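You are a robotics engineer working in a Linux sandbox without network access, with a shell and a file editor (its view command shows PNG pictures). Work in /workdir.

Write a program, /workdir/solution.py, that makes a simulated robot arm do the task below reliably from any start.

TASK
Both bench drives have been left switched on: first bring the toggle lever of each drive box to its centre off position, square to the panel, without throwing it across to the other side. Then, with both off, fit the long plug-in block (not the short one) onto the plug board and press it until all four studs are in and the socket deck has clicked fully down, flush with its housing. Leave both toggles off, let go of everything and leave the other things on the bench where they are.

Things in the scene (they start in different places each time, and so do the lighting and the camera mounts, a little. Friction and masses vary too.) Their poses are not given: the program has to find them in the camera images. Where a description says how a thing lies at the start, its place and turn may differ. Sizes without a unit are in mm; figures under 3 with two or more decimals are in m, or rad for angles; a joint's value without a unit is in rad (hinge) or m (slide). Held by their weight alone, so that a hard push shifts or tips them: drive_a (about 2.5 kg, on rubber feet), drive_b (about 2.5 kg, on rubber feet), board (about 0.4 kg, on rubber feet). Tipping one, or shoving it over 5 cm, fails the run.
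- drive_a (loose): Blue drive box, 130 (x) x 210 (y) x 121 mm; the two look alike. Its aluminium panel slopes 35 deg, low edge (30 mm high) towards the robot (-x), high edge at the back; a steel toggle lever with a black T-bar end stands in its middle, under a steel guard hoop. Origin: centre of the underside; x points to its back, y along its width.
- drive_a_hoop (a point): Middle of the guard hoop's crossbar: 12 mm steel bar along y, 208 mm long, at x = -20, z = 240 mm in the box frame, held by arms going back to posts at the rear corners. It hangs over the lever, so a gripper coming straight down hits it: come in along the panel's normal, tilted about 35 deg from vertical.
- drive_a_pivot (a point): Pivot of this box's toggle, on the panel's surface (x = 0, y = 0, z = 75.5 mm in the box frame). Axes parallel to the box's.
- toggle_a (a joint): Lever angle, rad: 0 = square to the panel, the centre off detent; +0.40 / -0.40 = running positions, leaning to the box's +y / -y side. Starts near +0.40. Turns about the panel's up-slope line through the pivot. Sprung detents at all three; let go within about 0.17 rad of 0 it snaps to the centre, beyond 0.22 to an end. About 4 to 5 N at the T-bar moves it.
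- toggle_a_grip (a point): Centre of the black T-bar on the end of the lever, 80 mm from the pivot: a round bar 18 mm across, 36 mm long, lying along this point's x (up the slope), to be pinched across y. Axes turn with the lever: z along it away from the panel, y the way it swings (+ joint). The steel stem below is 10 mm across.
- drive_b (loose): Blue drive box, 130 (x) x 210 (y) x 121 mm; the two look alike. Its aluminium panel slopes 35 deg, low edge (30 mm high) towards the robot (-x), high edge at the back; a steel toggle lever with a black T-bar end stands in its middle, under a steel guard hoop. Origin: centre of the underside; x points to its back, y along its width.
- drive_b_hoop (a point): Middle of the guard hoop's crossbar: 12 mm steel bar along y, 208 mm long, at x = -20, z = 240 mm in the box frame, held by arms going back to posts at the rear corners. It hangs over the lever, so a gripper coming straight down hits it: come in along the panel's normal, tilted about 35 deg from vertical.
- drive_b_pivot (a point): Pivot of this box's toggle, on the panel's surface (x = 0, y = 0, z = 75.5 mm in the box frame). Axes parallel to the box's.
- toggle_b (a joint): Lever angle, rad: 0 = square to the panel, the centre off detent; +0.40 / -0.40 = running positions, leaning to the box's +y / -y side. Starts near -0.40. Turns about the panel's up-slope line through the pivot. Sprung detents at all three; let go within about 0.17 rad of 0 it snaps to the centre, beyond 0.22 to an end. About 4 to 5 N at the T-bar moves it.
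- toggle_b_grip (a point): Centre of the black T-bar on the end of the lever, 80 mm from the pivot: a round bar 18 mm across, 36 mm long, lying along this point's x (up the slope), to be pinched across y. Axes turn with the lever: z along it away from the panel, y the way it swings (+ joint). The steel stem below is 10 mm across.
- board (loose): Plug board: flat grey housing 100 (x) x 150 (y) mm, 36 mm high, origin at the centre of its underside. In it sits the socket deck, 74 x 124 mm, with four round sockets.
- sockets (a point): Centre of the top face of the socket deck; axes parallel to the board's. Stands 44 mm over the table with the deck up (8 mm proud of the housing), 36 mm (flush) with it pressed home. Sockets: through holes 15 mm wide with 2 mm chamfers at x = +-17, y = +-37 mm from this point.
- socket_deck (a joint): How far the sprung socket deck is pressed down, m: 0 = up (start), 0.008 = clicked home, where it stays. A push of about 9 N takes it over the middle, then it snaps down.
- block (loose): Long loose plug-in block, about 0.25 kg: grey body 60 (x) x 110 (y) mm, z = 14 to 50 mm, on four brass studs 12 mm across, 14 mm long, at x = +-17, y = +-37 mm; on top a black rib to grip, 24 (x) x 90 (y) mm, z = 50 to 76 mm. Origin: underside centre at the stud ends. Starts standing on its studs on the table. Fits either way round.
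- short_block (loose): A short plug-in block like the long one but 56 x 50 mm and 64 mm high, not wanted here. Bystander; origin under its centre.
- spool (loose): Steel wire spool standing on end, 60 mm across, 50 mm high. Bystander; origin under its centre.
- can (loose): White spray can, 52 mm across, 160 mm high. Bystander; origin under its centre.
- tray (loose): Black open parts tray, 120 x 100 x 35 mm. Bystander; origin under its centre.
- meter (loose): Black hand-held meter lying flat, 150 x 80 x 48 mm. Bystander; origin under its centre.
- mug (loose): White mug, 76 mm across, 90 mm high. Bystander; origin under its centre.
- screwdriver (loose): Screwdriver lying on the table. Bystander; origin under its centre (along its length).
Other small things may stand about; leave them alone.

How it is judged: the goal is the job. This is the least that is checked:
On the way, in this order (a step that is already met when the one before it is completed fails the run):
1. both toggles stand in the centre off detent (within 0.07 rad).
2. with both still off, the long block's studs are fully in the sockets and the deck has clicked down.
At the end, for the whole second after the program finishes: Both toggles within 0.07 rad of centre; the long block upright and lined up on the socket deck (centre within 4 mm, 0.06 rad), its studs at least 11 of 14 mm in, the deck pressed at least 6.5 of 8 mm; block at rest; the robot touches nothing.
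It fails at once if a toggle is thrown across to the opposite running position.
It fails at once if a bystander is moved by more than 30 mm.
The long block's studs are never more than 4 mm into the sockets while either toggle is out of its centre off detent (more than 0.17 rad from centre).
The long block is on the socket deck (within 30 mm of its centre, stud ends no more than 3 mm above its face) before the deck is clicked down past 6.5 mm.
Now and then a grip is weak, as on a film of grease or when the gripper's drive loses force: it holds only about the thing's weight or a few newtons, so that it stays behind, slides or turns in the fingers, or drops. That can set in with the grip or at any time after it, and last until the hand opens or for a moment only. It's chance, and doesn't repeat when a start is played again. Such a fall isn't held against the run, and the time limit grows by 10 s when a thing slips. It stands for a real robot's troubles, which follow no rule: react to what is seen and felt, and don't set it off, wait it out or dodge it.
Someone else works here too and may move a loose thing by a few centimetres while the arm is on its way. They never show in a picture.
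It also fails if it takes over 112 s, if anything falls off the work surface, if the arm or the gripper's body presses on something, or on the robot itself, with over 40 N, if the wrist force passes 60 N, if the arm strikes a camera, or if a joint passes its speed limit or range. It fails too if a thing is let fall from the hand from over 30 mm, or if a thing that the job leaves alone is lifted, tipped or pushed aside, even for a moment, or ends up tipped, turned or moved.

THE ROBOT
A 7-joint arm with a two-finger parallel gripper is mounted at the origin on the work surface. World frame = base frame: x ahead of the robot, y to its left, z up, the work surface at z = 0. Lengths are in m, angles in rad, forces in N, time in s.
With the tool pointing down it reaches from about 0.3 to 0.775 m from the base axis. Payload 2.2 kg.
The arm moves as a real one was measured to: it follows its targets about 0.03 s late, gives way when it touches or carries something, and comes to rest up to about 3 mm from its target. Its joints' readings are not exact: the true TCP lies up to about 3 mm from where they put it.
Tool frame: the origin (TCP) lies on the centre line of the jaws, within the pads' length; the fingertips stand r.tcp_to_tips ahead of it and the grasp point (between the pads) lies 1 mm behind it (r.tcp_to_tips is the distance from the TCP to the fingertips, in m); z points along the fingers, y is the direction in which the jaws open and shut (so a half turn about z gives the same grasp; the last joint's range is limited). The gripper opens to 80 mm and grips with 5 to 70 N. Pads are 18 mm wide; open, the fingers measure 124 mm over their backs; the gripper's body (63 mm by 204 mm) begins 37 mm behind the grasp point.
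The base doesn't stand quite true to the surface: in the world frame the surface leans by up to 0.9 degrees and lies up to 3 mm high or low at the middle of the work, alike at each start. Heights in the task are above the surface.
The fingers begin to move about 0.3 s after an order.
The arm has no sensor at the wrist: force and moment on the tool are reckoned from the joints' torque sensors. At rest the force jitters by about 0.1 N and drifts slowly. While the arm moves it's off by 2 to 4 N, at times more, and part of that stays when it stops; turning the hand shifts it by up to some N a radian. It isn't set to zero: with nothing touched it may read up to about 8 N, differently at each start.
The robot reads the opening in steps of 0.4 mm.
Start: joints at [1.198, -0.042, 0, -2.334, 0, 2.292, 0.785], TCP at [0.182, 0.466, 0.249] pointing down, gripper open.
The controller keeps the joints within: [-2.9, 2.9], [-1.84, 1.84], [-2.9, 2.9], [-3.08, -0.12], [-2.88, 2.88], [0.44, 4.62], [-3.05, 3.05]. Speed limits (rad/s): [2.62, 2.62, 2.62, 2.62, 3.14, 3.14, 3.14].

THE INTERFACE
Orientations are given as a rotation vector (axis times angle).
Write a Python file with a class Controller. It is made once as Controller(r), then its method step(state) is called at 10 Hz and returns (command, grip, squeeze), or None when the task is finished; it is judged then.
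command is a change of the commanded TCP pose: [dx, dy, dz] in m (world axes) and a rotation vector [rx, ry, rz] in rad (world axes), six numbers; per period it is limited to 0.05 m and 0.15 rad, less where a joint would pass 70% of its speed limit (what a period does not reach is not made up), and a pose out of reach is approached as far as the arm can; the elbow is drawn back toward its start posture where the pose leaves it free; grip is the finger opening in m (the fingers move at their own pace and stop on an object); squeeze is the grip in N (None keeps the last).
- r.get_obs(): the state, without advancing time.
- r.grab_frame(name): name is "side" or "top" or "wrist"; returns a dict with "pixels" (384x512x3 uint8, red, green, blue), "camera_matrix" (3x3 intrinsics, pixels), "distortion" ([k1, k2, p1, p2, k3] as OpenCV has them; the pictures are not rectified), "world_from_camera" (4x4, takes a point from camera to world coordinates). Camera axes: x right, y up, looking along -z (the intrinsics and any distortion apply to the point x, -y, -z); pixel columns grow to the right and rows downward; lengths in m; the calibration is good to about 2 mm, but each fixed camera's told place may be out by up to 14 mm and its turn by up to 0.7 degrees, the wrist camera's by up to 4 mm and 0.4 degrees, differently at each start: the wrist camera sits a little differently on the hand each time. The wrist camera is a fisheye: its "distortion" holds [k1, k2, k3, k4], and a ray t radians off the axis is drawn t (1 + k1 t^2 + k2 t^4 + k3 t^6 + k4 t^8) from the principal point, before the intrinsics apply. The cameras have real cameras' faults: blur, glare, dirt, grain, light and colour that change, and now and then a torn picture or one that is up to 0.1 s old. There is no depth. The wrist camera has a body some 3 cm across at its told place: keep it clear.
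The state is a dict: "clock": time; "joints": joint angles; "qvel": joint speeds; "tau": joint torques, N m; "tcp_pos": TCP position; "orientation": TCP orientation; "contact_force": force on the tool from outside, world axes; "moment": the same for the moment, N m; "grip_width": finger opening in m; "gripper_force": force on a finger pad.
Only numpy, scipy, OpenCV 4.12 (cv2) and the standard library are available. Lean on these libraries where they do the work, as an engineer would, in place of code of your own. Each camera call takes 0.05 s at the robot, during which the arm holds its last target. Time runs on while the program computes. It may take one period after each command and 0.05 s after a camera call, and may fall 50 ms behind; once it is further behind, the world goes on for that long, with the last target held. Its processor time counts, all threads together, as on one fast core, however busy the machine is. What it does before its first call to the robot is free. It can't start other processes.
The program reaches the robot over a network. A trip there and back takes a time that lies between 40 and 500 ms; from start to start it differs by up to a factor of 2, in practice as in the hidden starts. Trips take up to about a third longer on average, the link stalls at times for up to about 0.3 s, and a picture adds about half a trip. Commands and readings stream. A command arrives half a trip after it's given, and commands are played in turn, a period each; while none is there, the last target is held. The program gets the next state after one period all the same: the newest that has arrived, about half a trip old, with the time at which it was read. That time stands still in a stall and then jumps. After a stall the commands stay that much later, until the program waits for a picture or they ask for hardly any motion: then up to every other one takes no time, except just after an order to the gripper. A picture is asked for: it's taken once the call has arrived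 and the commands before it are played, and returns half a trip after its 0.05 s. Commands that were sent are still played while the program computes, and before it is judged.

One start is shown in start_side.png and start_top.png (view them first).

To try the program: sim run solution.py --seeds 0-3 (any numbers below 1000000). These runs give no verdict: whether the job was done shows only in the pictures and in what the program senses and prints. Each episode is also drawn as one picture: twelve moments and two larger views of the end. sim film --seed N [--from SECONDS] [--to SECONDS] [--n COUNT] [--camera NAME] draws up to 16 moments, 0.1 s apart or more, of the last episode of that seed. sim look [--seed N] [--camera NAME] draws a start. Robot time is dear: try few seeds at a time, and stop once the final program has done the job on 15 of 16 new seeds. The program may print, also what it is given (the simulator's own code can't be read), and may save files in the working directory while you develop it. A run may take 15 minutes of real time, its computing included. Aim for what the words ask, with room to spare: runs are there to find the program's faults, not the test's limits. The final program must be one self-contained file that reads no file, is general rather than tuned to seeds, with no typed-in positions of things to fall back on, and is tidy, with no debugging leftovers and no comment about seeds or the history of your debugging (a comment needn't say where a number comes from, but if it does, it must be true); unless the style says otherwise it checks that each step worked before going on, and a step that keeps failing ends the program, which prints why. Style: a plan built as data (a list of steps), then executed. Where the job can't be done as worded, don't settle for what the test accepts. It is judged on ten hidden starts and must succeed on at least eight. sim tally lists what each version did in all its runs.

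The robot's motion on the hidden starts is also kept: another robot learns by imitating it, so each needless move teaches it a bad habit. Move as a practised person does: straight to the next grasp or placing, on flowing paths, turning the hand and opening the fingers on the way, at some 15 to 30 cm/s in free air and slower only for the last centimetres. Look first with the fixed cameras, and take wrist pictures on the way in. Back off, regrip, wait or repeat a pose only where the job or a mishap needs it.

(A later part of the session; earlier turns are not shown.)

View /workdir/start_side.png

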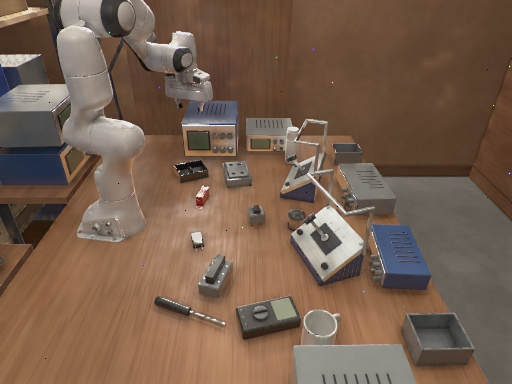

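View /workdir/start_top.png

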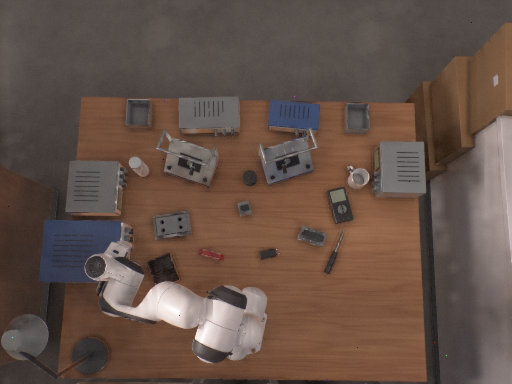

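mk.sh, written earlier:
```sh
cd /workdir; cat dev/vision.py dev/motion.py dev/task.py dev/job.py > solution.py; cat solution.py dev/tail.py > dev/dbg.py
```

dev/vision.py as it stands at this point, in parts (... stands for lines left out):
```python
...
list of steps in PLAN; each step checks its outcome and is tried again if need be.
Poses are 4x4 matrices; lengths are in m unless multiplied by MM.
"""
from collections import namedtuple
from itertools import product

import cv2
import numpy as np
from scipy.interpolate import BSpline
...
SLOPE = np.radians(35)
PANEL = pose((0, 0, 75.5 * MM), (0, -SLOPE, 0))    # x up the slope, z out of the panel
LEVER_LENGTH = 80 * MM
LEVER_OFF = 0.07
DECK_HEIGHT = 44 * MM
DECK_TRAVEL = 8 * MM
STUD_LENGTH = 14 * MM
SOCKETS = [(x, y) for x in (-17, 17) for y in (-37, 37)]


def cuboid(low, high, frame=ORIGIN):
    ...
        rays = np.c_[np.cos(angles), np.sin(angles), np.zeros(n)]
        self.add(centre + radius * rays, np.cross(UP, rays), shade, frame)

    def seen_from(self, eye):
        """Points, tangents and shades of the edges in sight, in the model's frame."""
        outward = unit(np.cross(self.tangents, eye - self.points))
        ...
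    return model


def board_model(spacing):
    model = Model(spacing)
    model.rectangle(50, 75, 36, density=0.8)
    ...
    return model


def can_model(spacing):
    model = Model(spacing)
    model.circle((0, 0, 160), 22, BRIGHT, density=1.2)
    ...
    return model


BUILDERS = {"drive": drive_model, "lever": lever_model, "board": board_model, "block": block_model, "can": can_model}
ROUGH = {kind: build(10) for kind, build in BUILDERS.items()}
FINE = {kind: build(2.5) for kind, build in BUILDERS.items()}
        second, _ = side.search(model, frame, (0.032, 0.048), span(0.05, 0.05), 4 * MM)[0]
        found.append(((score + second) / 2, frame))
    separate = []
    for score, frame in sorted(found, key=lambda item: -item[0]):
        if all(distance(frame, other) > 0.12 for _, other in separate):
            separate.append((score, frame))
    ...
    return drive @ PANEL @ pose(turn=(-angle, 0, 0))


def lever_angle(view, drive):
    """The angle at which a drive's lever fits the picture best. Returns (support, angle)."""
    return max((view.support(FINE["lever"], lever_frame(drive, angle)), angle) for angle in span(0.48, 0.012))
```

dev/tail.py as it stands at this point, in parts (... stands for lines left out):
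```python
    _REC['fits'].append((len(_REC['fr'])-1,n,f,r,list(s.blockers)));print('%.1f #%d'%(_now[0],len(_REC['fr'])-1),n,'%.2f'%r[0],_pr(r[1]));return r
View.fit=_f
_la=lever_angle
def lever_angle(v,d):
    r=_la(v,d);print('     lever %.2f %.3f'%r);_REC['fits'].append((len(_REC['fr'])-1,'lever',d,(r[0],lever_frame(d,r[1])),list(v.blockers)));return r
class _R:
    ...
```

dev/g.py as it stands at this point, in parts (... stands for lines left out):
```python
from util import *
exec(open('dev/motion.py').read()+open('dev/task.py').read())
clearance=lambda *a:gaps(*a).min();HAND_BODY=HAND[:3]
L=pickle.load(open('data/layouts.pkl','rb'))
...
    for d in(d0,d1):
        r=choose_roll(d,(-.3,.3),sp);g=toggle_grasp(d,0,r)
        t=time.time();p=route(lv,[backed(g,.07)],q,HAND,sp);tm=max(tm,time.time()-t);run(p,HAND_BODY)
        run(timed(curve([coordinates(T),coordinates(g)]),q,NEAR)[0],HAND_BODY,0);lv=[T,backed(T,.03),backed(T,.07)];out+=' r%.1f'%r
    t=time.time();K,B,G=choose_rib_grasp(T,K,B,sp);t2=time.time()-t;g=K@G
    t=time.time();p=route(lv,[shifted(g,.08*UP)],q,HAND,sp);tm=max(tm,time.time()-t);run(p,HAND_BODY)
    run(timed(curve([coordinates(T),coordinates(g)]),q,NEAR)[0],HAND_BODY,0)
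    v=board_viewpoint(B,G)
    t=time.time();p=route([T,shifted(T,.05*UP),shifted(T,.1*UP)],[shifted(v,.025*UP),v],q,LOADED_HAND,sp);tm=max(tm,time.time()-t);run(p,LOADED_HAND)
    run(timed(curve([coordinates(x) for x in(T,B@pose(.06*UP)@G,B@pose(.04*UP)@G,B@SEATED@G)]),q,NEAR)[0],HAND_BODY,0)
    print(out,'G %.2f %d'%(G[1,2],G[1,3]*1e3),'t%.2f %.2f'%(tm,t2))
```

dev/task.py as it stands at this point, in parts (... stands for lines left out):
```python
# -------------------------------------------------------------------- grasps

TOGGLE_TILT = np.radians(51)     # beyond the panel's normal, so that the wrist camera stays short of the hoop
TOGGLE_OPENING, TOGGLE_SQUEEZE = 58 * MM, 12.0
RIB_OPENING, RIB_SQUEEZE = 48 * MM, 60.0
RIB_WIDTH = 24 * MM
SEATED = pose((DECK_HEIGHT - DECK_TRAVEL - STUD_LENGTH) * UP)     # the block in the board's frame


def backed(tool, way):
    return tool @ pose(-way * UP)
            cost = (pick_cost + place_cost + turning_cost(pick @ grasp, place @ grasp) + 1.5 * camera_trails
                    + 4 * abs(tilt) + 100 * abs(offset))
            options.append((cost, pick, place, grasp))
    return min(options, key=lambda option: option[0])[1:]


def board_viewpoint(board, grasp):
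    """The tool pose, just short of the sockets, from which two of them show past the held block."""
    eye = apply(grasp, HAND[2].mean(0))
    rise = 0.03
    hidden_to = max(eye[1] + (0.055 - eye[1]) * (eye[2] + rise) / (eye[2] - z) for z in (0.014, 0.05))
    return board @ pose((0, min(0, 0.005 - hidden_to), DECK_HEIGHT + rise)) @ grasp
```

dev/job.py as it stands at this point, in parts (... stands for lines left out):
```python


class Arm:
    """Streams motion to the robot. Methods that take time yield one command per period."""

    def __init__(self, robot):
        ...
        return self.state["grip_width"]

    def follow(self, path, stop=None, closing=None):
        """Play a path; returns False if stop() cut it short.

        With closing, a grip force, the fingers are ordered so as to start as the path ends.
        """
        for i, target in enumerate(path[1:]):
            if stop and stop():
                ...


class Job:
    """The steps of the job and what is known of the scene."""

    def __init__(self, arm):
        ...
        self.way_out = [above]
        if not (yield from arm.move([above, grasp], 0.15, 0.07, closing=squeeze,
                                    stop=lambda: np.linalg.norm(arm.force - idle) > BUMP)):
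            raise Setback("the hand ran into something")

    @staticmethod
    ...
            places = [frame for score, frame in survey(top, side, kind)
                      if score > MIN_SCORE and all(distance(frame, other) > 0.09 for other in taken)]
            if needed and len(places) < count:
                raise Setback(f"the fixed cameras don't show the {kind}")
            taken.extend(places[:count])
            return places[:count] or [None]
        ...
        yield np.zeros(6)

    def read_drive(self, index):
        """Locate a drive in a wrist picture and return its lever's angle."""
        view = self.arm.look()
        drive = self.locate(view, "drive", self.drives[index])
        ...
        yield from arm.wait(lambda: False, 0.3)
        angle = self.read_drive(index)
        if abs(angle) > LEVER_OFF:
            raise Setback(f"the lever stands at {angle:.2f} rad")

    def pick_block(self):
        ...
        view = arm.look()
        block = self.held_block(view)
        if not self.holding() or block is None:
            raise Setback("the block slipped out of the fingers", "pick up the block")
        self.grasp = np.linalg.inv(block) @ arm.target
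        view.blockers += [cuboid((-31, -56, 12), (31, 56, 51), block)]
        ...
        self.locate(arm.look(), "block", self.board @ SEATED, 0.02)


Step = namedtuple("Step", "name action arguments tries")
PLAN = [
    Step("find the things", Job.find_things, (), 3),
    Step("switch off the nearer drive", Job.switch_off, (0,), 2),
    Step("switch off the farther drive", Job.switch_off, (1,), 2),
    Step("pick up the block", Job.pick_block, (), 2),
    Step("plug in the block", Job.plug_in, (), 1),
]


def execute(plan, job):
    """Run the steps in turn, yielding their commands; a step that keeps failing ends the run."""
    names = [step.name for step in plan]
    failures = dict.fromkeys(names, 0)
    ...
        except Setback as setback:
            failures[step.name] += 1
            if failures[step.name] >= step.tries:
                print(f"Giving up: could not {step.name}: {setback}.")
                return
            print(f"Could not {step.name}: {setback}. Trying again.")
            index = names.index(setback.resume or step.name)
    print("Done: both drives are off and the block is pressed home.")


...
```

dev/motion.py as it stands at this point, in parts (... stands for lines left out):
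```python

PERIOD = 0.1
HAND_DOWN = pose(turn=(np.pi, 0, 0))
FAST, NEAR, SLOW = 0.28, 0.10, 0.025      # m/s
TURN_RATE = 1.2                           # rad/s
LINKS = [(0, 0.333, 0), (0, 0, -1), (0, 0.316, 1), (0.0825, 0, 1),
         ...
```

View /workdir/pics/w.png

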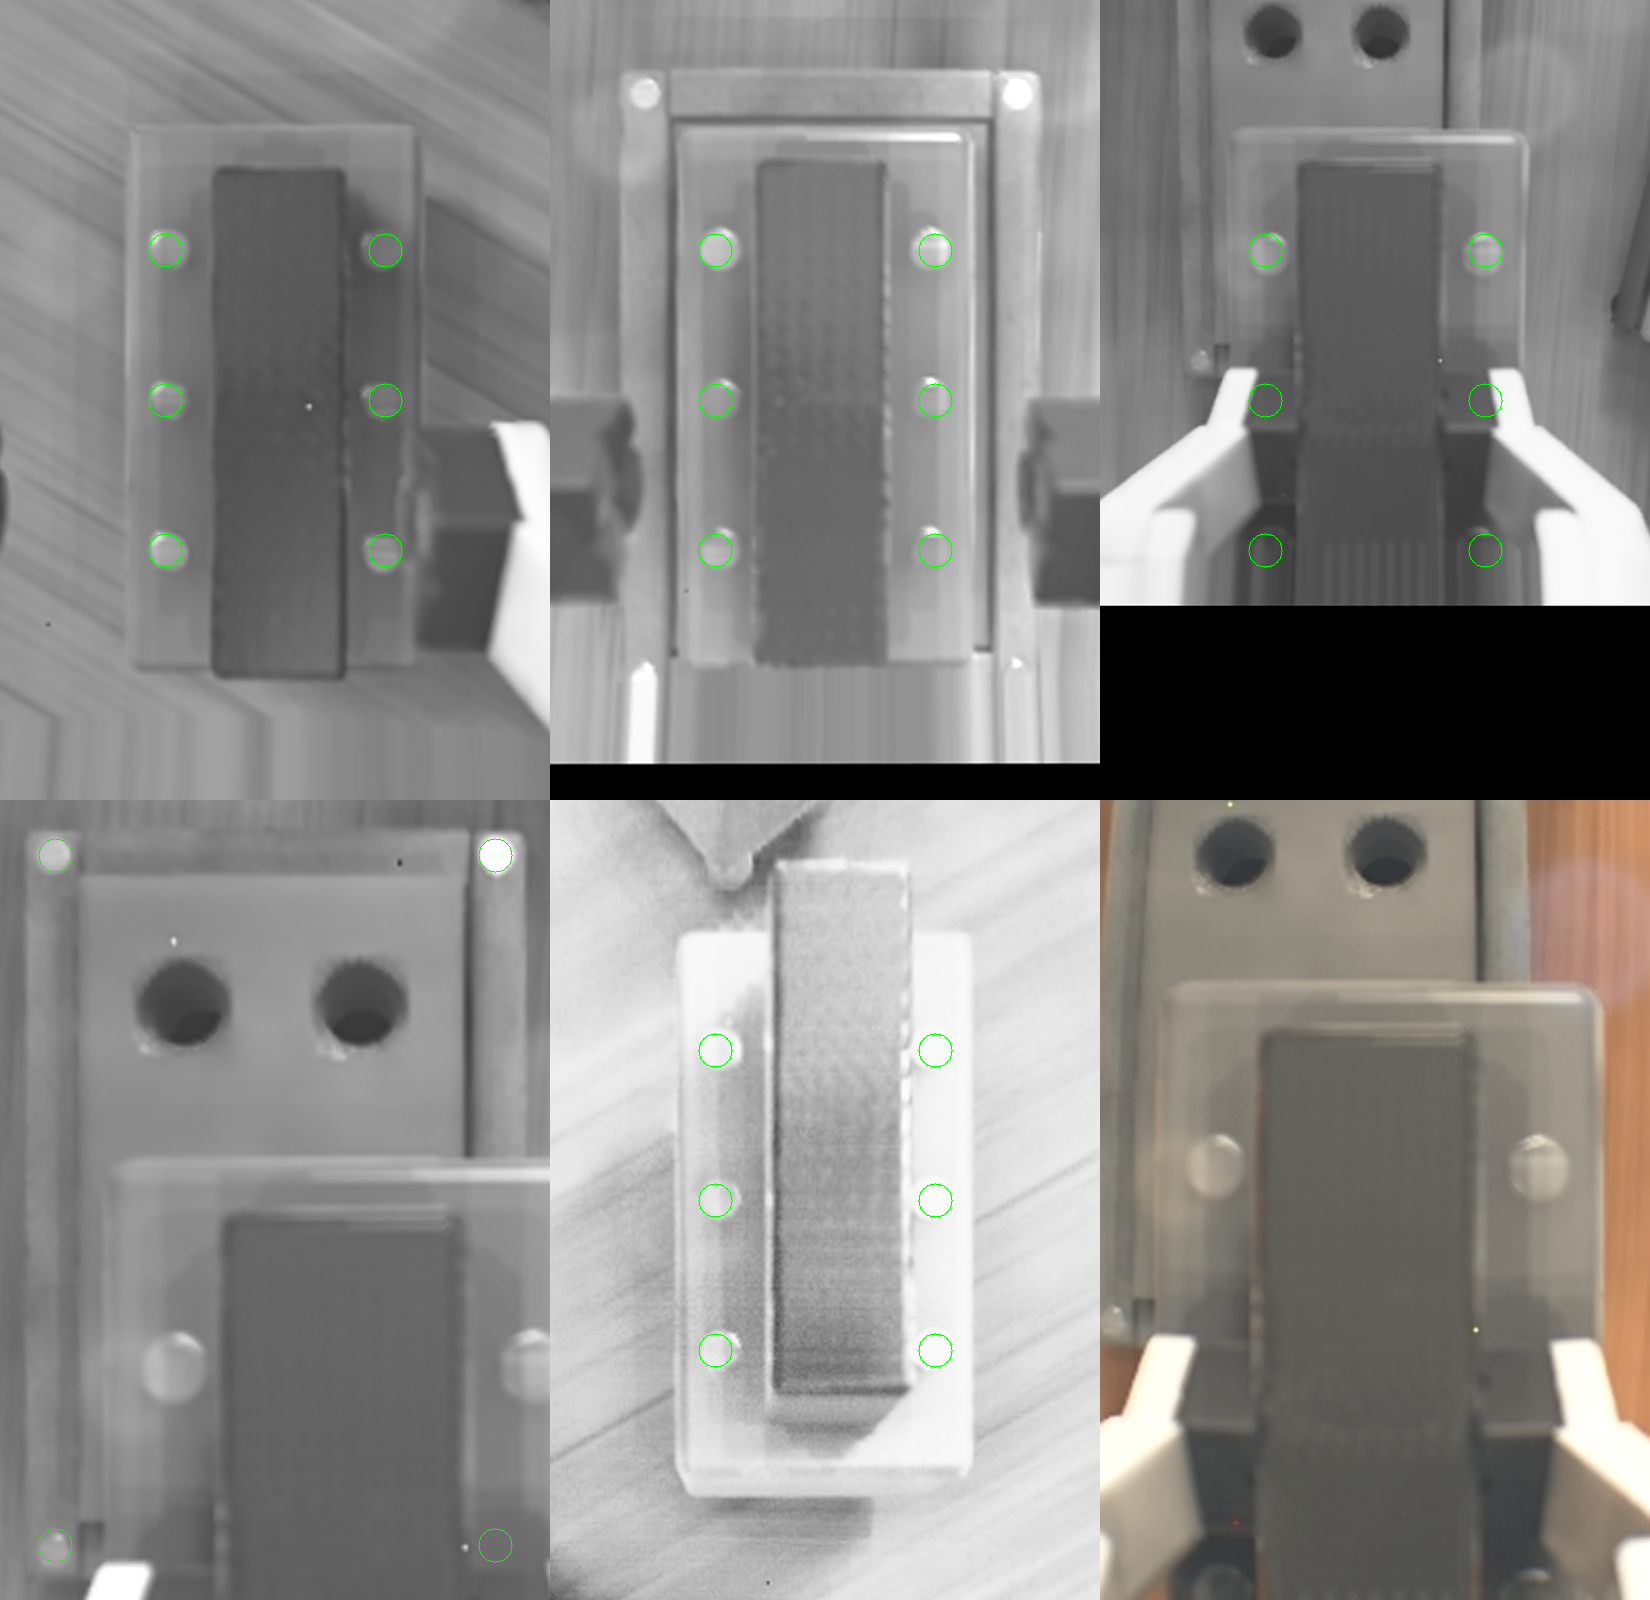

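```bash
cd /workdir; python3 - <<'E'
s=open('dev/vision.py').read()
a=s.index('def board_model');b=s.index('def can_model')
s=s[:a]+'''def board_model(spacing, deck=44):
    model = Model(spacing)
    model.rectangle(50, 75, 35.5, density=0.8)
    model.rectangle(50, 75, 3, density=0.4)
    model.rectangle(37, 62, deck, density=0.5)
    for x, y in product((-1, 1), repeat=2):
        model.circle((17 * x, 37 * y, deck - 1.5), 7.8, DARK, density=2)
        model.screw((44 * x, 69 * y, 37), 3.4)
    model.solids = [cuboid((-50, -75, 3), (50, 75, 34.5)), cuboid((-37, -62, 30), (37, 62, deck - 1.5))]
    return model


def block_model(spacing):
    model = Model(spacing)
    model.rectangle(29.8, 54.8, 49.3)
    model.rectangle(29.8, 54.8, 14.7, density=0.5)
    model.rectangle(11.8, 44.8, 75.3)
    model.rectangle(11.8, 44.8, 50, DARK, density=0.4)
    for x, y in product((-21.5, 21.5), (-30, 0, 30)):
        model.screw((x, y, 51), 3.8)
    model.solids = [cuboid((-30, -55, 14.5), (30, 55, 49.5)), cuboid((-12, -45, 40), (12, 45, 75.5))]
    return model


'''+s[b:]
s=s.replace('''    def seen_from''','''    def screw(self, centre, radius):
        if radius > self.spacing:      # too small a detail for a rough model
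            self.circle(centre, radius, BRIGHT, density=1.6)

    def seen_from''')
s=s.replace('''"board": board_model, "block": block_model, "can": can_model}''','''"block": block_model, "can": can_model,
            "board": board_model, "clicked board": lambda spacing: board_model(spacing, deck=36)}''').replace("SOCKETS = [(x, y) for x in (-17, 17) for y in (-37, 37)]\n","")
a=s.index('def lever_angle')
s=s[:a]+'''def lever_angle(view, drive):
    """The angle at which a drive's lever fits the picture best. Returns (support, angle)."""
    def quality(angle):
        frame = lever_frame(drive, angle)
        return view.support(FINE["lever"], frame) + view.scores(FINE["lever"], frame, np.zeros((1, 3)))[0]

    angle = max(np.add.outer((-LEVER_ON, 0, LEVER_ON), span(0.096, 0.012)).ravel(), key=quality)
    return view.support(FINE["lever"], lever_frame(drive, angle)), angle
'''
s=s.replace("LEVER_OFF = 0.07","LEVER_ON, LEVER_OFF = 0.40, 0.07")
open('dev/vision.py','w').write(s)

s=open('dev/task.py').read()
s=s.replace("def board_viewpoint(board, grasp):","def board_viewpoint(board, grasp, rise):").replace("    rise = 0.03\n","")
open('dev/task.py','w').write(s)
E
cat > dev/job.py <<'E'


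# ------------------------------------------------------------------- the arm

class Arm:
    """Streams motion to the robot. Methods that take time yield one command per period."""

    def __init__(self, robot):
        self.robot = robot
        self.state = robot.get_obs()
        self.target = self.tool
        self.grip, self.squeeze = TOGGLE_OPENING, TOGGLE_SQUEEZE
        self.camera_from_tool = np.linalg.inv(robot.grab_frame("wrist")["world_from_camera"]) @ self.tool

    @property
    def tool(self):
        return pose(self.state["tcp_pos"], self.state["orientation"])

    @property
    def force(self):
        return np.array(self.state["contact_force"])

    @property
    def width(self):
        return self.state["grip_width"]

    def aim(self, target):
        """The command that takes the target there."""
        command, self.target = change_between(self.target, target), target
        return command

    def follow(self, path, stop=None, fingers=None):
        """Play a path; returns False if stop() cut it short.

        fingers, an (opening, squeeze), is ordered so that they start to move as the path ends.
        """
        for i, target in enumerate(path[1:]):
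            if stop and stop():
                return False
            if fingers and i >= len(path) - (3 if fingers[0] else 6):
                self.grip, self.squeeze = fingers
            yield self.aim(target)
        return True

    def move(self, poses, speed, end_speed=NEAR, **options):
        spline = curve([coordinates(p) for p in (self.target, *poses)])
        return self.follow(timed(spline, self.state["joints"], speed, end_speed)[0], **options)

    def wait(self, seconds, until=lambda: False):
        for _ in range(round(seconds / PERIOD)):
            if until():
                break
            yield np.zeros(6)
        return until()

    def look(self):
        """A wrist picture. The arm has come to rest for it, so moves go on from its true pose."""
        frame = self.robot.grab_frame("wrist")
        self.state = self.robot.get_obs()
        self.target = frame["world_from_camera"] @ self.camera_from_tool
        view = View(frame, fisheye=True)
        half = self.width / MM / 2
        for flip in (ORIGIN, HALF_TURN):
            view.blockers += [cuboid((-12, half - 3, -14), (12, half + 14, 10), self.target @ flip),
                              cuboid((-12, half + 3, -45), (12, half + 26, -10), self.target @ flip)]
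        return view


# ------------------------------------------------------------------- the job

RESTING = (0.01, 0.01, 0.01, 0.008, 0.008, 0.1)          # slack of a thing standing on the bench,
FALLEN = (0.02, 0.02, 0.02, 0.15, 0.15, 0.15)            # of the block after a mishap,
GRIPPED = (0.004, 0.002, 0.001, 0.005, 0.005, 0.008)     # of the block held firmly,
SLIPPED = (0.004, 0.01, 0.01, 0.05, 0.005, 0.008)        # and of the block once it has moved between the pads
MIN_SCORE = 0.33
MIN_SUPPORT = 0.45
BUMP_FORCE = 15.0
PRESS_FORCE = 14.0


class Setback(Exception):
    """A step didn't work. The remedy is a list of steps to take before trying it again."""

    def __init__(self, reason, remedy=()):
        super().__init__(reason)
        self.remedy = list(remedy)


def locate(view, kinds, guesses, reach=0.075, turn=0.45, slack=RESTING):
    """The pose of a thing near one of the guesses in a wrist view, or None."""
    fits = []
    for kind, guess in product(kinds, guesses):
        coarseness = 1 if reach < 0.1 else 1.6
        (score, frame), = view.search(ROUGH[kind], guess, (reach, reach), span(turn, 0.05 * coarseness),
                                      2.5 * MM * coarseness)
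        support, frame = view.fit(FINE[kind], frame, slack)
        if support > MIN_SUPPORT and score > 0.2:
            fits.append((support + score, frame))
    return max(fits, key=first)[1] if fits else None


class Job:
    """The steps of the job and what is known of the scene."""

    def __init__(self, arm):
        self.arm = arm
        self.things = {}            # name: pose
        self.unconfirmed = set()    # things that only the fixed cameras have seen so far
        self.grasp = None           # the tool in the block's frame
        self.block_slack = RESTING
        self.pressed_before = False
        self.way_out = []           # poses by which the hand leaves its present place
        self.misses = 0             # wrist pictures in a row that didn't show the thing looked for

    # ---- shared parts

    def obstacles(self):
        rows = []
        for name, frame in self.things.items():
            spheres = BEADS.get(name.split()[-1])
            if spheres is not None:
                rows.append(np.c_[apply(frame, spheres[:, :3]), spheres[:, 3]])
        return np.concatenate(rows)

    def note(self, name, frame, remedy=()):
        """Record what a wrist picture showed of a thing, or raise a setback if it didn't show it."""
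        if frame is None:
            self.misses += 1
            raise Setback(f"the wrist camera doesn't show the {name}", remedy)
        self.misses = 0
        if name in self.unconfirmed and name in DRIVES and distance(frame, self.things[name]) < 0.04:
            # The top camera is out by about as much for the drive's neighbours.
            error = frame[:3, 3] - self.things[name][:3, 3]
            for other in self.unconfirmed - set(DRIVES):
                if name == min(DRIVES, key=lambda drive: distance(self.things[drive], self.things[other])):
                    self.things[other] = shifted(self.things[other], error)
        self.unconfirmed.discard(name)
        self.things[name] = frame
        return frame

    def standoff(self, usual):
        """How far off to look from: farther after each picture that missed."""
        return usual + 0.035 * min(self.misses, 3)

    def travel(self, arriving, boxes=HAND, stop=None):
        arm = self.arm
        leaving, self.way_out = self.way_out, []
        change = change_between(arm.target, arriving[-1])
        if np.linalg.norm(change[:3]) < 0.12 and np.linalg.norm(change[3:]) < 0.5:
            return arm.move([*leaving, arriving[-1]], 0.2, stop=stop)
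        return arm.follow(route([arm.target, *leaving], arriving, arm.state["joints"], boxes, self.obstacles()), stop)

    def reach_in(self, grasp, before, squeeze):
        """Go the last centimetres to a grasp, by way of the pose before it, and close the fingers."""
        arm = self.arm
        idle = arm.force
        self.way_out = [before]
        if not (yield from arm.move([before, grasp], 0.15, 0.06, fingers=(0.0, squeeze),
                                    stop=lambda: np.linalg.norm(arm.force - idle) > BUMP_FORCE)):
            raise Setback("the hand ran into something")

    def open_to(self, opening):
        """Order an opening; if the fingers were shut on something, wait until they have let go."""
        arm = self.arm
        shut, width = arm.grip == 0, arm.width
        arm.grip = opening
        if shut and width > 8 * MM:
            yield from arm.wait(1.2, lambda: arm.width > min(width + 3 * MM, opening - MM))

    def holding(self):
        return abs(self.arm.width - RIB_WIDTH) < 4 * MM

    # ---- finding things

    def find_things(self):
        top, side = (View(self.arm.robot.grab_frame(camera)) for camera in ("top", "side"))
        self.things = {}
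        for kind, names in (("drive", DRIVES), ("board", ["board"]), ("block", ["block"]), ("can", ["can"])):
            places = [frame for score, frame in survey(top, side, kind) if score > MIN_SCORE
                      and all(distance(frame, other) > 0.09 for other in self.things.values())][:len(names)]
            if len(places) < len(names) and kind != "can":
                raise Setback(f"the fixed cameras don't show the {kind}")
            self.things.update(zip(names, sorted(places, key=lambda frame: distance(frame, self.arm.target))))
        self.unconfirmed = set(self.things)
        yield from self.arm.wait(PERIOD)

    def find_block(self):
        """Look for the block all round the place where it was last known to be."""
        arm = self.arm
        yield from self.open_to(RIB_OPENING)
        place = np.r_[self.things["block"][:2, 3], self.things["board"][2, 3]]
        if self.misses or self.way_out:
            height = self.standoff(0.19)
            yield from self.travel([pose(place + height * UP, yaw_of(arm.target) * UP) @ HAND_DOWN])
        guesses = [pose(place + height * UP) for height in (0, 0.02, 0.04)]
        block = locate(arm.look(), ["block"], guesses, 0.14, np.pi / 2, FALLEN)
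        self.note("block", block)
        self.block_slack = FALLEN

    # ---- the toggles

    def read_lever(self, name):
        """Locate a drive in a wrist picture and return its lever's angle."""
        view = self.arm.look()
        drive = locate(view, ["drive"], [self.things[name]])
        support, angle = (0, 0) if drive is None else lever_angle(view, drive)
        self.note(name, drive if support > 0.3 else None)
        return angle

    def switch_off(self, name):
        arm = self.arm
        yield from self.open_to(TOGGLE_OPENING)
        roll = choose_roll(self.things[name], [0], self.obstacles())
        yield from self.travel([backed(toggle_grasp(self.things[name], 0, roll), self.standoff(0.075))])
        angle = self.read_lever(name)
        if abs(angle) < LEVER_OFF:
            return
        drive = self.things[name]
        pinch = 0.8 * angle       # a little inward, so that the closing fingers can only draw the lever to off
        roll = choose_roll(drive, [0, pinch], self.obstacles(), roll)
        swing = [toggle_grasp(drive, share * pinch, roll) for share in (1, 0.5, 0)]
        yield from self.reach_in(swing[0], backed(swing[0], 0.06), TOGGLE_SQUEEZE)
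        if not (yield from arm.wait(1.5, lambda: arm.width < 0.046)):
            raise Setback("the fingers don't close on the T-bar")
        yield from arm.move(swing[1:], 0.05, fingers=(TOGGLE_OPENING, TOGGLE_SQUEEZE))
        yield from arm.wait(0.4)
        self.way_out = [backed(swing[-1], 0.075)]
        angle = self.read_lever(name)
        if abs(angle) > LEVER_OFF:
            raise Setback(f"the lever stands at {angle:.2f} rad")

    # ---- the block

    def pick_block(self):
        arm, things = self.arm, self.things
        yield from self.open_to(RIB_OPENING)
        block, _, grasp = choose_rib_grasp(arm.target, things["block"], things["board"], self.obstacles())
        yield from self.travel([shifted(block @ grasp, self.standoff(0.08) * UP)])
        block = locate(arm.look(), ["block"], [block], slack=self.block_slack)
        self.note("block", block, [FIND_BLOCK])
        block, things["board"], grasp = choose_rib_grasp(arm.target, block, things["board"], self.obstacles())
        yield from self.reach_in(block @ grasp, shifted(block @ grasp, 0.065 * UP), RIB_SQUEEZE)
        if not (yield from arm.wait(1.5, lambda: self.holding() and arm.state["gripper_force"] > 0.5)):
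            raise Setback("the fingers didn't close on the rib")
        grasp[1:3, 3] = (np.linalg.inv(block) @ arm.tool)[1:3, 3]
        self.grasp = grasp
        self.way_out = [shifted(arm.target, np.clip(CARRY_HEIGHT - block[2, 3], 0.05, CARRY_HEIGHT) * UP)]

    def lost_block(self):
        """Whether the block has left the fingers; until it has, its place is kept up to date."""
        if self.holding():
            self.things["block"] = self.arm.tool @ np.linalg.inv(self.grasp)
        return not self.holding()

    def check_held(self):
        if self.lost_block():
            raise Setback("the block slipped out of the fingers", [FIND_BLOCK, PICK_BLOCK])

    def measure_grasp(self, view):
        """See how the block sits between the pads, in case it has slid or swung."""
        tool, hang = self.arm.target, np.linalg.inv(self.grasp)

        def fit(swings, slides, drops, slack):
            offsets = MM * np.array(list(product(span(4.5, 0.75), slides, drops))) @ (tool @ hang)[:3, :3].T
            options = []
            for swing in swings:
                frame = tool @ pose(turn=(0, swing, 0)) @ hang
                scores = view.scores(ROUGH["block"], frame, offsets)
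                options.append((scores.max(), shifted(frame, offsets[scores.argmax()])))
            return view.fit(FINE["block"], max(options, key=first)[1], slack)

        support, block = fit([0], span(2, 1), [0], GRIPPED)
        if support < 0.7:
            other_support, other = fit(span(0.6, 0.05), span(12, 1.5), span(12, 2) - 7, SLIPPED)
            if other_support > max(support + 0.12, MIN_SUPPORT):
                block = other
        self.grasp = np.linalg.inv(block) @ tool

    def press(self, seat):
        """Lower the tool to its seat until the deck resists firmly. Returns how far short it stopped.

        The target never leads the last known height by much, which bounds the force however late the readings are.
        """
        arm = self.arm
        axis, idle = self.things["board"][:3, 2], None
        height, trim, lead = (arm.target - seat)[:3, 3] @ axis, np.zeros(3), 8 * MM
        for _ in range(80):
            self.check_held()
            offset = (arm.tool - seat)[:3, 3]
            reached = offset @ axis
            if idle is None and reached < HOVER - MM:
                idle, trim = arm.force, (reached * axis - offset).clip(-3 * MM, 3 * MM)
            if idle is not None and ((arm.force - idle) @ axis > PRESS_FORCE or height < -0.022):
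                break
            wanted = height - (2 * MM if height > 0 else 0.8 * MM)
            if wanted < reached - lead:
                lead = min(lead + 0.1 * MM, 10 * MM)
            height = min(height, max(wanted, reached - lead))
            yield arm.aim(shifted(seat, trim + height * axis))
        return reached

    def plug_in(self):
        arm, things = self.arm, self.things
        viewpoint = board_viewpoint(things["board"], self.grasp, self.standoff(0.03))
        yield from self.travel([shifted(viewpoint, 0.025 * UP), viewpoint], LOADED_HAND, self.lost_block)
        self.check_held()
        view = arm.look()
        self.check_held()
        self.measure_grasp(view)
        view.blockers.append(cuboid((-31, -56, 12), (31, 56, 51), arm.target @ np.linalg.inv(self.grasp)))
        kinds = ["board", "clicked board"] if self.pressed_before or self.block_slack is FALLEN else ["board"]
        board = self.note("board", locate(view, kinds, [things["board"]]))
        seat, axis = board @ SEATED @ self.grasp, board[:3, 2]
        yield from arm.move([shifted(seat, (HOVER + rise) * axis) for rise in (0.014, 0)], 0.15, 0.07,
                            stop=self.lost_block)
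        self.pressed_before = True
        short = yield from self.press(seat)
        if short > DECK_TRAVEL / 2 + MM:
            self.way_out = [shifted(seat, 0.06 * axis), shifted(seat, 0.061 * axis)]
            raise Setback(f"it stopped {short / MM:.0f} mm short")
        yield from self.let_go(board)

    def let_go(self, board):
        """Ease off, open, withdraw, and check by eye that the block sits fully down on the board."""
        arm = self.arm
        arm.grip = RIB_OPENING
        yield from arm.move([arm.tool], NEAR)
        yield from arm.wait(1.0, lambda: arm.width > RIB_WIDTH + MM)
        yield from arm.move([shifted(arm.target, 0.085 * UP)], 0.2, 0.2)
        for _ in range(2):
            view = arm.look()
            block = locate(view, ["block"], [board @ SEATED], 0.006, 0.05)
            if block is not None:
                error = change_between(board @ SEATED, block)
                if np.linalg.norm(error[:2]) < 5 * MM and abs(error[2]) < DECK_TRAVEL / 2 and abs(error[5]) < 0.06:
                    return
        raise Setback("the block doesn't sit flush", [FIND_BLOCK, PICK_BLOCK])


Step = namedtuple("Step", "name action arguments tries")
DRIVES = ("nearer drive", "farther drive")
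FIND_BLOCK = Step("find the block again", Job.find_block, (), 4)
PICK_BLOCK = Step("pick up the block", Job.pick_block, (), 4)
PLAN = [
    Step("find the things", Job.find_things, (), 3),
    *(Step(f"switch off the {name}", Job.switch_off, (name,), 4) for name in DRIVES),
    PICK_BLOCK,
    Step("plug in the block", Job.plug_in, (), 5),
]


def execute(plan, job):
    """Run the steps in turn, yielding their commands; a step that keeps failing ends the run."""
    steps, failures = list(plan), Counter()
    while steps:
        step = steps.pop(0)
        try:
            yield from step.action(job, *step.arguments)
        except Setback as setback:
            failures[step.name] += 1
            if failures[step.name] >= step.tries:
                print(f"Giving up: could not {step.name}: {setback}.")
                return
            print(f"Could not {step.name}: {setback}. Trying again.")
            steps = [*setback.remedy, step, *steps]
    print("Done: both drives are off and the block is pressed home.")


class Controller:
    def __init__(self, r):
        self.arm = Arm(r)
        self.commands = execute(PLAN, Job(self.arm))

    def step(self, state):
        self.arm.state = state
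        command = next(self.commands, None)
        return None if command is None else (command, self.arm.grip, self.arm.squeeze)
E
python3 - <<'E'
s=open('dev/task.py').read().replace("58 * MM, 12.0","58 * MM, 8.0").replace("RIB_WIDTH = 24 * MM\n","RIB_WIDTH = 24 * MM\nCARRY_HEIGHT = 0.1\nHOVER = 36 * MM                  # above the block's seat, where the straight descent begins\n").replace("lambda option: option[0]","first")
open('dev/task.py','w').write(s)
s=open('dev/motion.py').read().replace("FAST, NEAR, SLOW = 0.28, 0.10, 0.025      #","FAST, NEAR = 0.28, 0.12                   #")
a=s.index('def route');s=s[:a]+s[a:].replace("first","head").replace("last","tail").replace("lambda option: option[0]","first")
open('dev/motion.py','w').write(s)
s=open('dev/vision.py').read().replace("import namedtuple","import Counter, namedtuple").replace("import product\n","import product\nfrom operator import itemgetter\n").replace("MM = 1e-3\n","first = itemgetter(0)\nMM = 1e-3\n").replace("key=lambda item: -item[0]","key=first, reverse=True")
open('dev/vision.py','w').write(s)
s=open('dev/g.py').read().replace("lv=[T,backed(T,.03),backed(T,.07)]","lv=[T,backed(T,.075)]").replace("shifted(T,.05*UP),","").replace("(B,G)","(B,G,.03)")
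open('dev/g.py','w').write(s)
open('dev/tail.py','a').write('''
_p=Job.press
def _pp(s,seat):
    n=len(_REC['log']);r=yield from _p(s,seat);L=_REC['log'][n+4:]
    F=np.array([x[0]['contact_force'] for x in L]);F-=F[0];P=(np.array([x[0]['tcp_pos'] for x in L])-seat[:3,3])*1e3
    m=P[:,2]>12;print('     press short %.1f entryF %s lat@24 %s lat@10 %s grasp %s'%(r*1e3,abs(F[m]).max(0).round(1),P[abs(P[:,2]-24).argmin(),:2].round(1),P[abs(P[:,2]-10).argmin(),:2].round(1),_pr(s.grasp)));return r
Job.press=_pp
''')
E
sh mk.sh; python3 dev/g.py | grep -E 'c-|c[0-9] |!!'; sim run dev/dbg.py --seeds 3-6
```

```text
 4 | 3.2s x1.0 c87 j4:0.48 c22 j4:0.67 r0.0 | 2.5s x1.1 c22 j4:0.57 c22 j4:0.68 r0.0 | 3.2s x1.1 c-6 j4:0.47 c-2 j2:1.16 | 3.3s x1.1 c2 j4:0.68 c4 j4:0.91 G -0.25 24 t0.14 0.11
11 | 3.0s x1.0 c72 j4:0.48 c9 j4:0.79 r0.4 | 2.3s x1.1 c9 j4:0.33 c22 j4:0.33 r0.0 | 2.9s x1.1 c22 j4:0.28 c40 j4:0.61 | 2.9s x1.2 c20 j4:0.43 c23 j4:0.50 G -0.00 0 t0.13 0.06
13 | 2.2s x1.0 c72 j4:0.34 c9 j4:0.78 r0.4 | 2.3s x1.1 c9 j4:0.34 c22 j4:0.35 r0.0 | 3.5s x1.1 c22 j4:0.34 c111 j4:0.74 | 2.7s x1.1 c39 j4:0.39 c40 j4:0.50 G -0.00 0 t0.09 0.06
21 | 3.2s x1.0 c87 j4:0.32 c22 j6:0.60 r0.0 | 2.6s x1.7 c22 j4:0.17!! c22 j4:0.48!! r0.0 | 6.2s x1.7 c22 j4:0.23 c49 j4:0.78 | 3.1s x1.2 c38 j4:0.13 c99 j4:0.71 G -0.00 0 t0.23 0.05
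23 | 2.2s x1.0 c87 j4:0.40 c22 j4:0.56 r0.0 | 2.5s x1.1 c22 j4:0.49 c22 j4:0.55 r0.0 | 2.8s x1.1 c3 j4:0.43 c3 j4:0.67 | 2.3s x1.2 c13 j4:0.57 c40 j4:0.69 G -0.00 0 t0.03 0.06
35 | 2.7s x1.0 c87 j4:0.23 c22 j6:0.66 r0.0 | 2.9s x1.2 c22 j4:0.13 c22 j4:0.73 r0.0 | 4.3s x1.2 c-2 j4:0.28 c25 j4:0.95 | 3.3s x1.5 c20 j4:0.38 c35 j4:0.60 G -0.00 0 t0.13 0.06
36 | 3.0s x1.0 c87 j4:0.30 c22 j6:0.64 r0.0 | 2.7s x1.5 c22 j4:0.25!! c22 j4:0.57!! r0.0 | 5.5s x1.5 c22 j4:0.22 c54 j4:0.65 | 2.6s x1.3 c26 j4:0.09 c23 j4:0.43 G -0.00 0 t0.33 0.06
38 | 2.8s x1.0 c73 j4:0.53 c17 j4:0.88 r0.2 | 3.1s x1.1 c17 j4:0.50 c22 j4:0.53 r0.0 | 1.9s x1.3 c12 j4:0.51 c12 j4:1.05 | 2.8s x1.1 c20 j4:0.76 c7 j4:1.20 G -0.25 24 t0.05 0.06
46 | 2.9s x1.0 c48 j4:0.47 c-2 j4:0.66 r0.4 | 3.0s x1.1 c-2 j4:0.63 c22 j4:0.70 r0.0 | 2.3s x1.1 c22 j4:0.45 c87 j4:0.58 | 2.6s x1.2 c96 j4:0.40 c110 j4:0.43 G -0.00 0 t0.07 0.06
seed 3: ran (31.99 s, 2.02 s of it while the program computed)
  peaks (forces smoothed over 0.04 s; joint_speed as a share of its limit): {'wrist_N': 18.51, 'joint_speed': 0.51}; upsets: ['block was moved 25 mm at 10.6 s']
  printed:
    rec 1799219412283
    5.0 #3 drive 0.77 [593.8 250.9  -1.5] [17.6  1.  -0.1]
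         lever 0.76 -0.424
    8.6 #4 drive 0.79 [593.6 250.6  -1.3] [17.4  0.8 -0.2]
         lever 0.54 0.012
    11.8 #5 drive 0.67 [ 621.2 -288.5    3.4] [-11.9  -0.4   0.2]
         lever 0.72 0.436
    15.6 #6 drive 0.64 [ 620.1 -289.5    4.9] [-12.1  -0.3   0.2]
         lever 0.73 0.036
    18.9 #7 block 0.85 [ 444.4 -150.7    4.6] [ 8.2  0.1 -0.1]
    23.2 #8 block 0.60 [450.7 124.9  70.4] [8.3 0.3 0.3]
    23.2 #8 block 0.53 [449.3 137.   69.9] [8.1 0.3 5.7]
    23.2 #8 board 0.69 [447.7 171.    1.8] [ 7.   0.  -0.1]
         press short -0.6 entryF [0.8 1.3 1.2] lat@24 [0.3 0. ] lat@10 [-0.2 -0.1] grasp [-1.3  0.7 62.3] [ 90.  -0. 180.]
    30.0 #9 block 0.73 [449.  171.8  24.1] [ 7.1  0.2 -0.2]
    Done: both drives are off and the block is pressed home.
seed 4: ran (33.83 s, 2.05 s of it while the program computed)
  peaks (forces smoothed over 0.04 s; joint_speed as a share of its limit): {'wrist_N': 17.16, 'joint_speed': 0.49}
  printed:
    rec 1799219411737
    5.6 #3 drive 0.73 [679.  160.7  -5.1] [-0.6  0.1  0. ]
         lever 0.85 -0.388
    9.3 #4 drive 0.65 [677.9 160.4  -4.5] [-0.8  0.2 -0.1]
         lever 0.59 0.024
    12.2 #5 drive 0.72 [ 610.3 -290.6    1.1] [-7.3  0.1  0. ]
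         lever 0.79 0.424
    15.9 #6 drive 0.69 [ 609.6 -291.3    2.2] [-7.4 -0.   0. ]
         lever 0.59 0.024
    20.0 #7 block 0.86 [532.7 246.8  -6. ] [-26.1   0.1  -0.3]
    25.4 #8 block 0.50 [ 451.4 -254.5   74.4] [173.6  -0.1   0. ]
    25.4 #8 block 0.37 [ 450.6 -274.1   66.8] [173.6  -0.1  13.5]
    25.4 #8 board 0.77 [ 447.  -285.2    1.2] [174.4  -0.1   0.1]
         press short 0.1 entryF [0.8 1.7 1.1] lat@24 [0.2 0.2] lat@10 [0.1 0.6] grasp [-1.5 25.2 63.9] [  90.    14.5 -180. ]
    32.0 #9 block 0.61 [ 447.8 -285.5   22.9] [174.2  -0.2   0.4]
    Done: both drives are off and the block is pressed home.
seed 5: ran (34.34 s, 1.99 s of it while the program computed)
  peaks (forces smoothed over 0.04 s; joint_speed as a share of its limit): {'wrist_N': 22.79, 'joint_speed': 0.71}
  printed:
    rec 1799219412233
    5.9 #3 drive 0.73 [662.5 244.5  -4.1] [-10.1   0.9  -0.1]
         lever 0.74 -0.388
    9.6 #4 drive 0.68 [663.2 244.7  -3.9] [-10.1   0.8  -0.3]
         lever 0.45 0.012
    12.8 #5 drive 0.66 [ 629.7 -234.5    1.3] [-4.5  0.1  0. ]
         lever 0.67 0.436
    16.6 #6 drive 0.75 [ 627.1 -234.2    4.7] [-4.6  0.4 -0.1]
         lever 0.42 0.012
    20.1 #7 block 0.77 [ 437.2 -204.4    1.3] [ 8.1  0.  -0.3]
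    24.8 #8 block 0.65 [420.9 158.1  68.4] [11.5  0.4  0.5]
    24.8 #8 block 0.65 [420.9 158.4  68.3] [11.5  0.4  0.7]
    24.8 #8 board 0.71 [410.3 204.8  -2.4] [11.2  0.   0. ]
         press short 0.0 entryF [0.5 1.4 0.8] lat@24 [-0.1  0.1] lat@10 [-0.3 -0. ] grasp [-2.3  0.3 62.2] [  90.    0. -180.]
    32.2 #9 block 0.71 [411.1 206.4  22. ] [11.4 -0.1  0.1]
    Done: both drives are off and the block is pressed home.
seed 6: ran (35.14 s, 2.11 s of it while the program computed)
  peaks (forces smoothed over 0.04 s; joint_speed as a share of its limit): {'wrist_N': 23.72, 'joint_speed': 0.52}
  printed:
    rec 1799219411916
    5.2 #3 drive 0.67 [653.3 143.3  -3.1] [-5.  -0.2 -0.2]
         lever 0.44 0.436
    9.1 #4 drive 0.56 [651.8 143.9  -1.3] [-5.6 -0.1 -0.1]
         lever 0.61 0.012
    12.4 #5 drive 0.74 [ 601.5 -229.2    4.5] [16.1  0.   0. ]
         lever 0.78 -0.412
    16.4 #6 drive 0.73 [ 600.1 -230.9    5. ] [16.7  0.5  0. ]
         lever 0.64 0.024
    20.1 #7 block 0.78 [416.  177.8   2.2] [-29.    0.2  -0.2]
    25.4 #8 block 0.65 [ 373.8 -125.    77.2] [-171.7   -0.2   -0.2]
    25.4 #8 block 0.62 [ 373.9 -126.    76.3] [-171.7   -0.1    1.6]
    25.4 #8 board 0.71 [ 385.2 -167.6    6.6] [-170.5   -0.1    0. ]
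         press short -0.3 entryF [1.4 2.1 1.5] lat@24 [-0.3  0. ] lat@10 [-0.4  0.1] grasp [-2.3  0.3 61.5] [  90.1    0.  -179.9]
    33.0 #9 block 0.64 [ 386.7 -166.4   25.4] [-170.6    0.1    0.1]
    Done: both drives are off and the block is pressed home.
seed 3 drawn, picture: /workdir/pics/film_8_3.png
seed 4 drawn, picture: /workdir/pics/film_8_4.png
seed 5 drawn, picture: /workdir/pics/film_8_5.png
seed 6 drawn, picture: /workdir/pics/film_8_6.png
4 run
```

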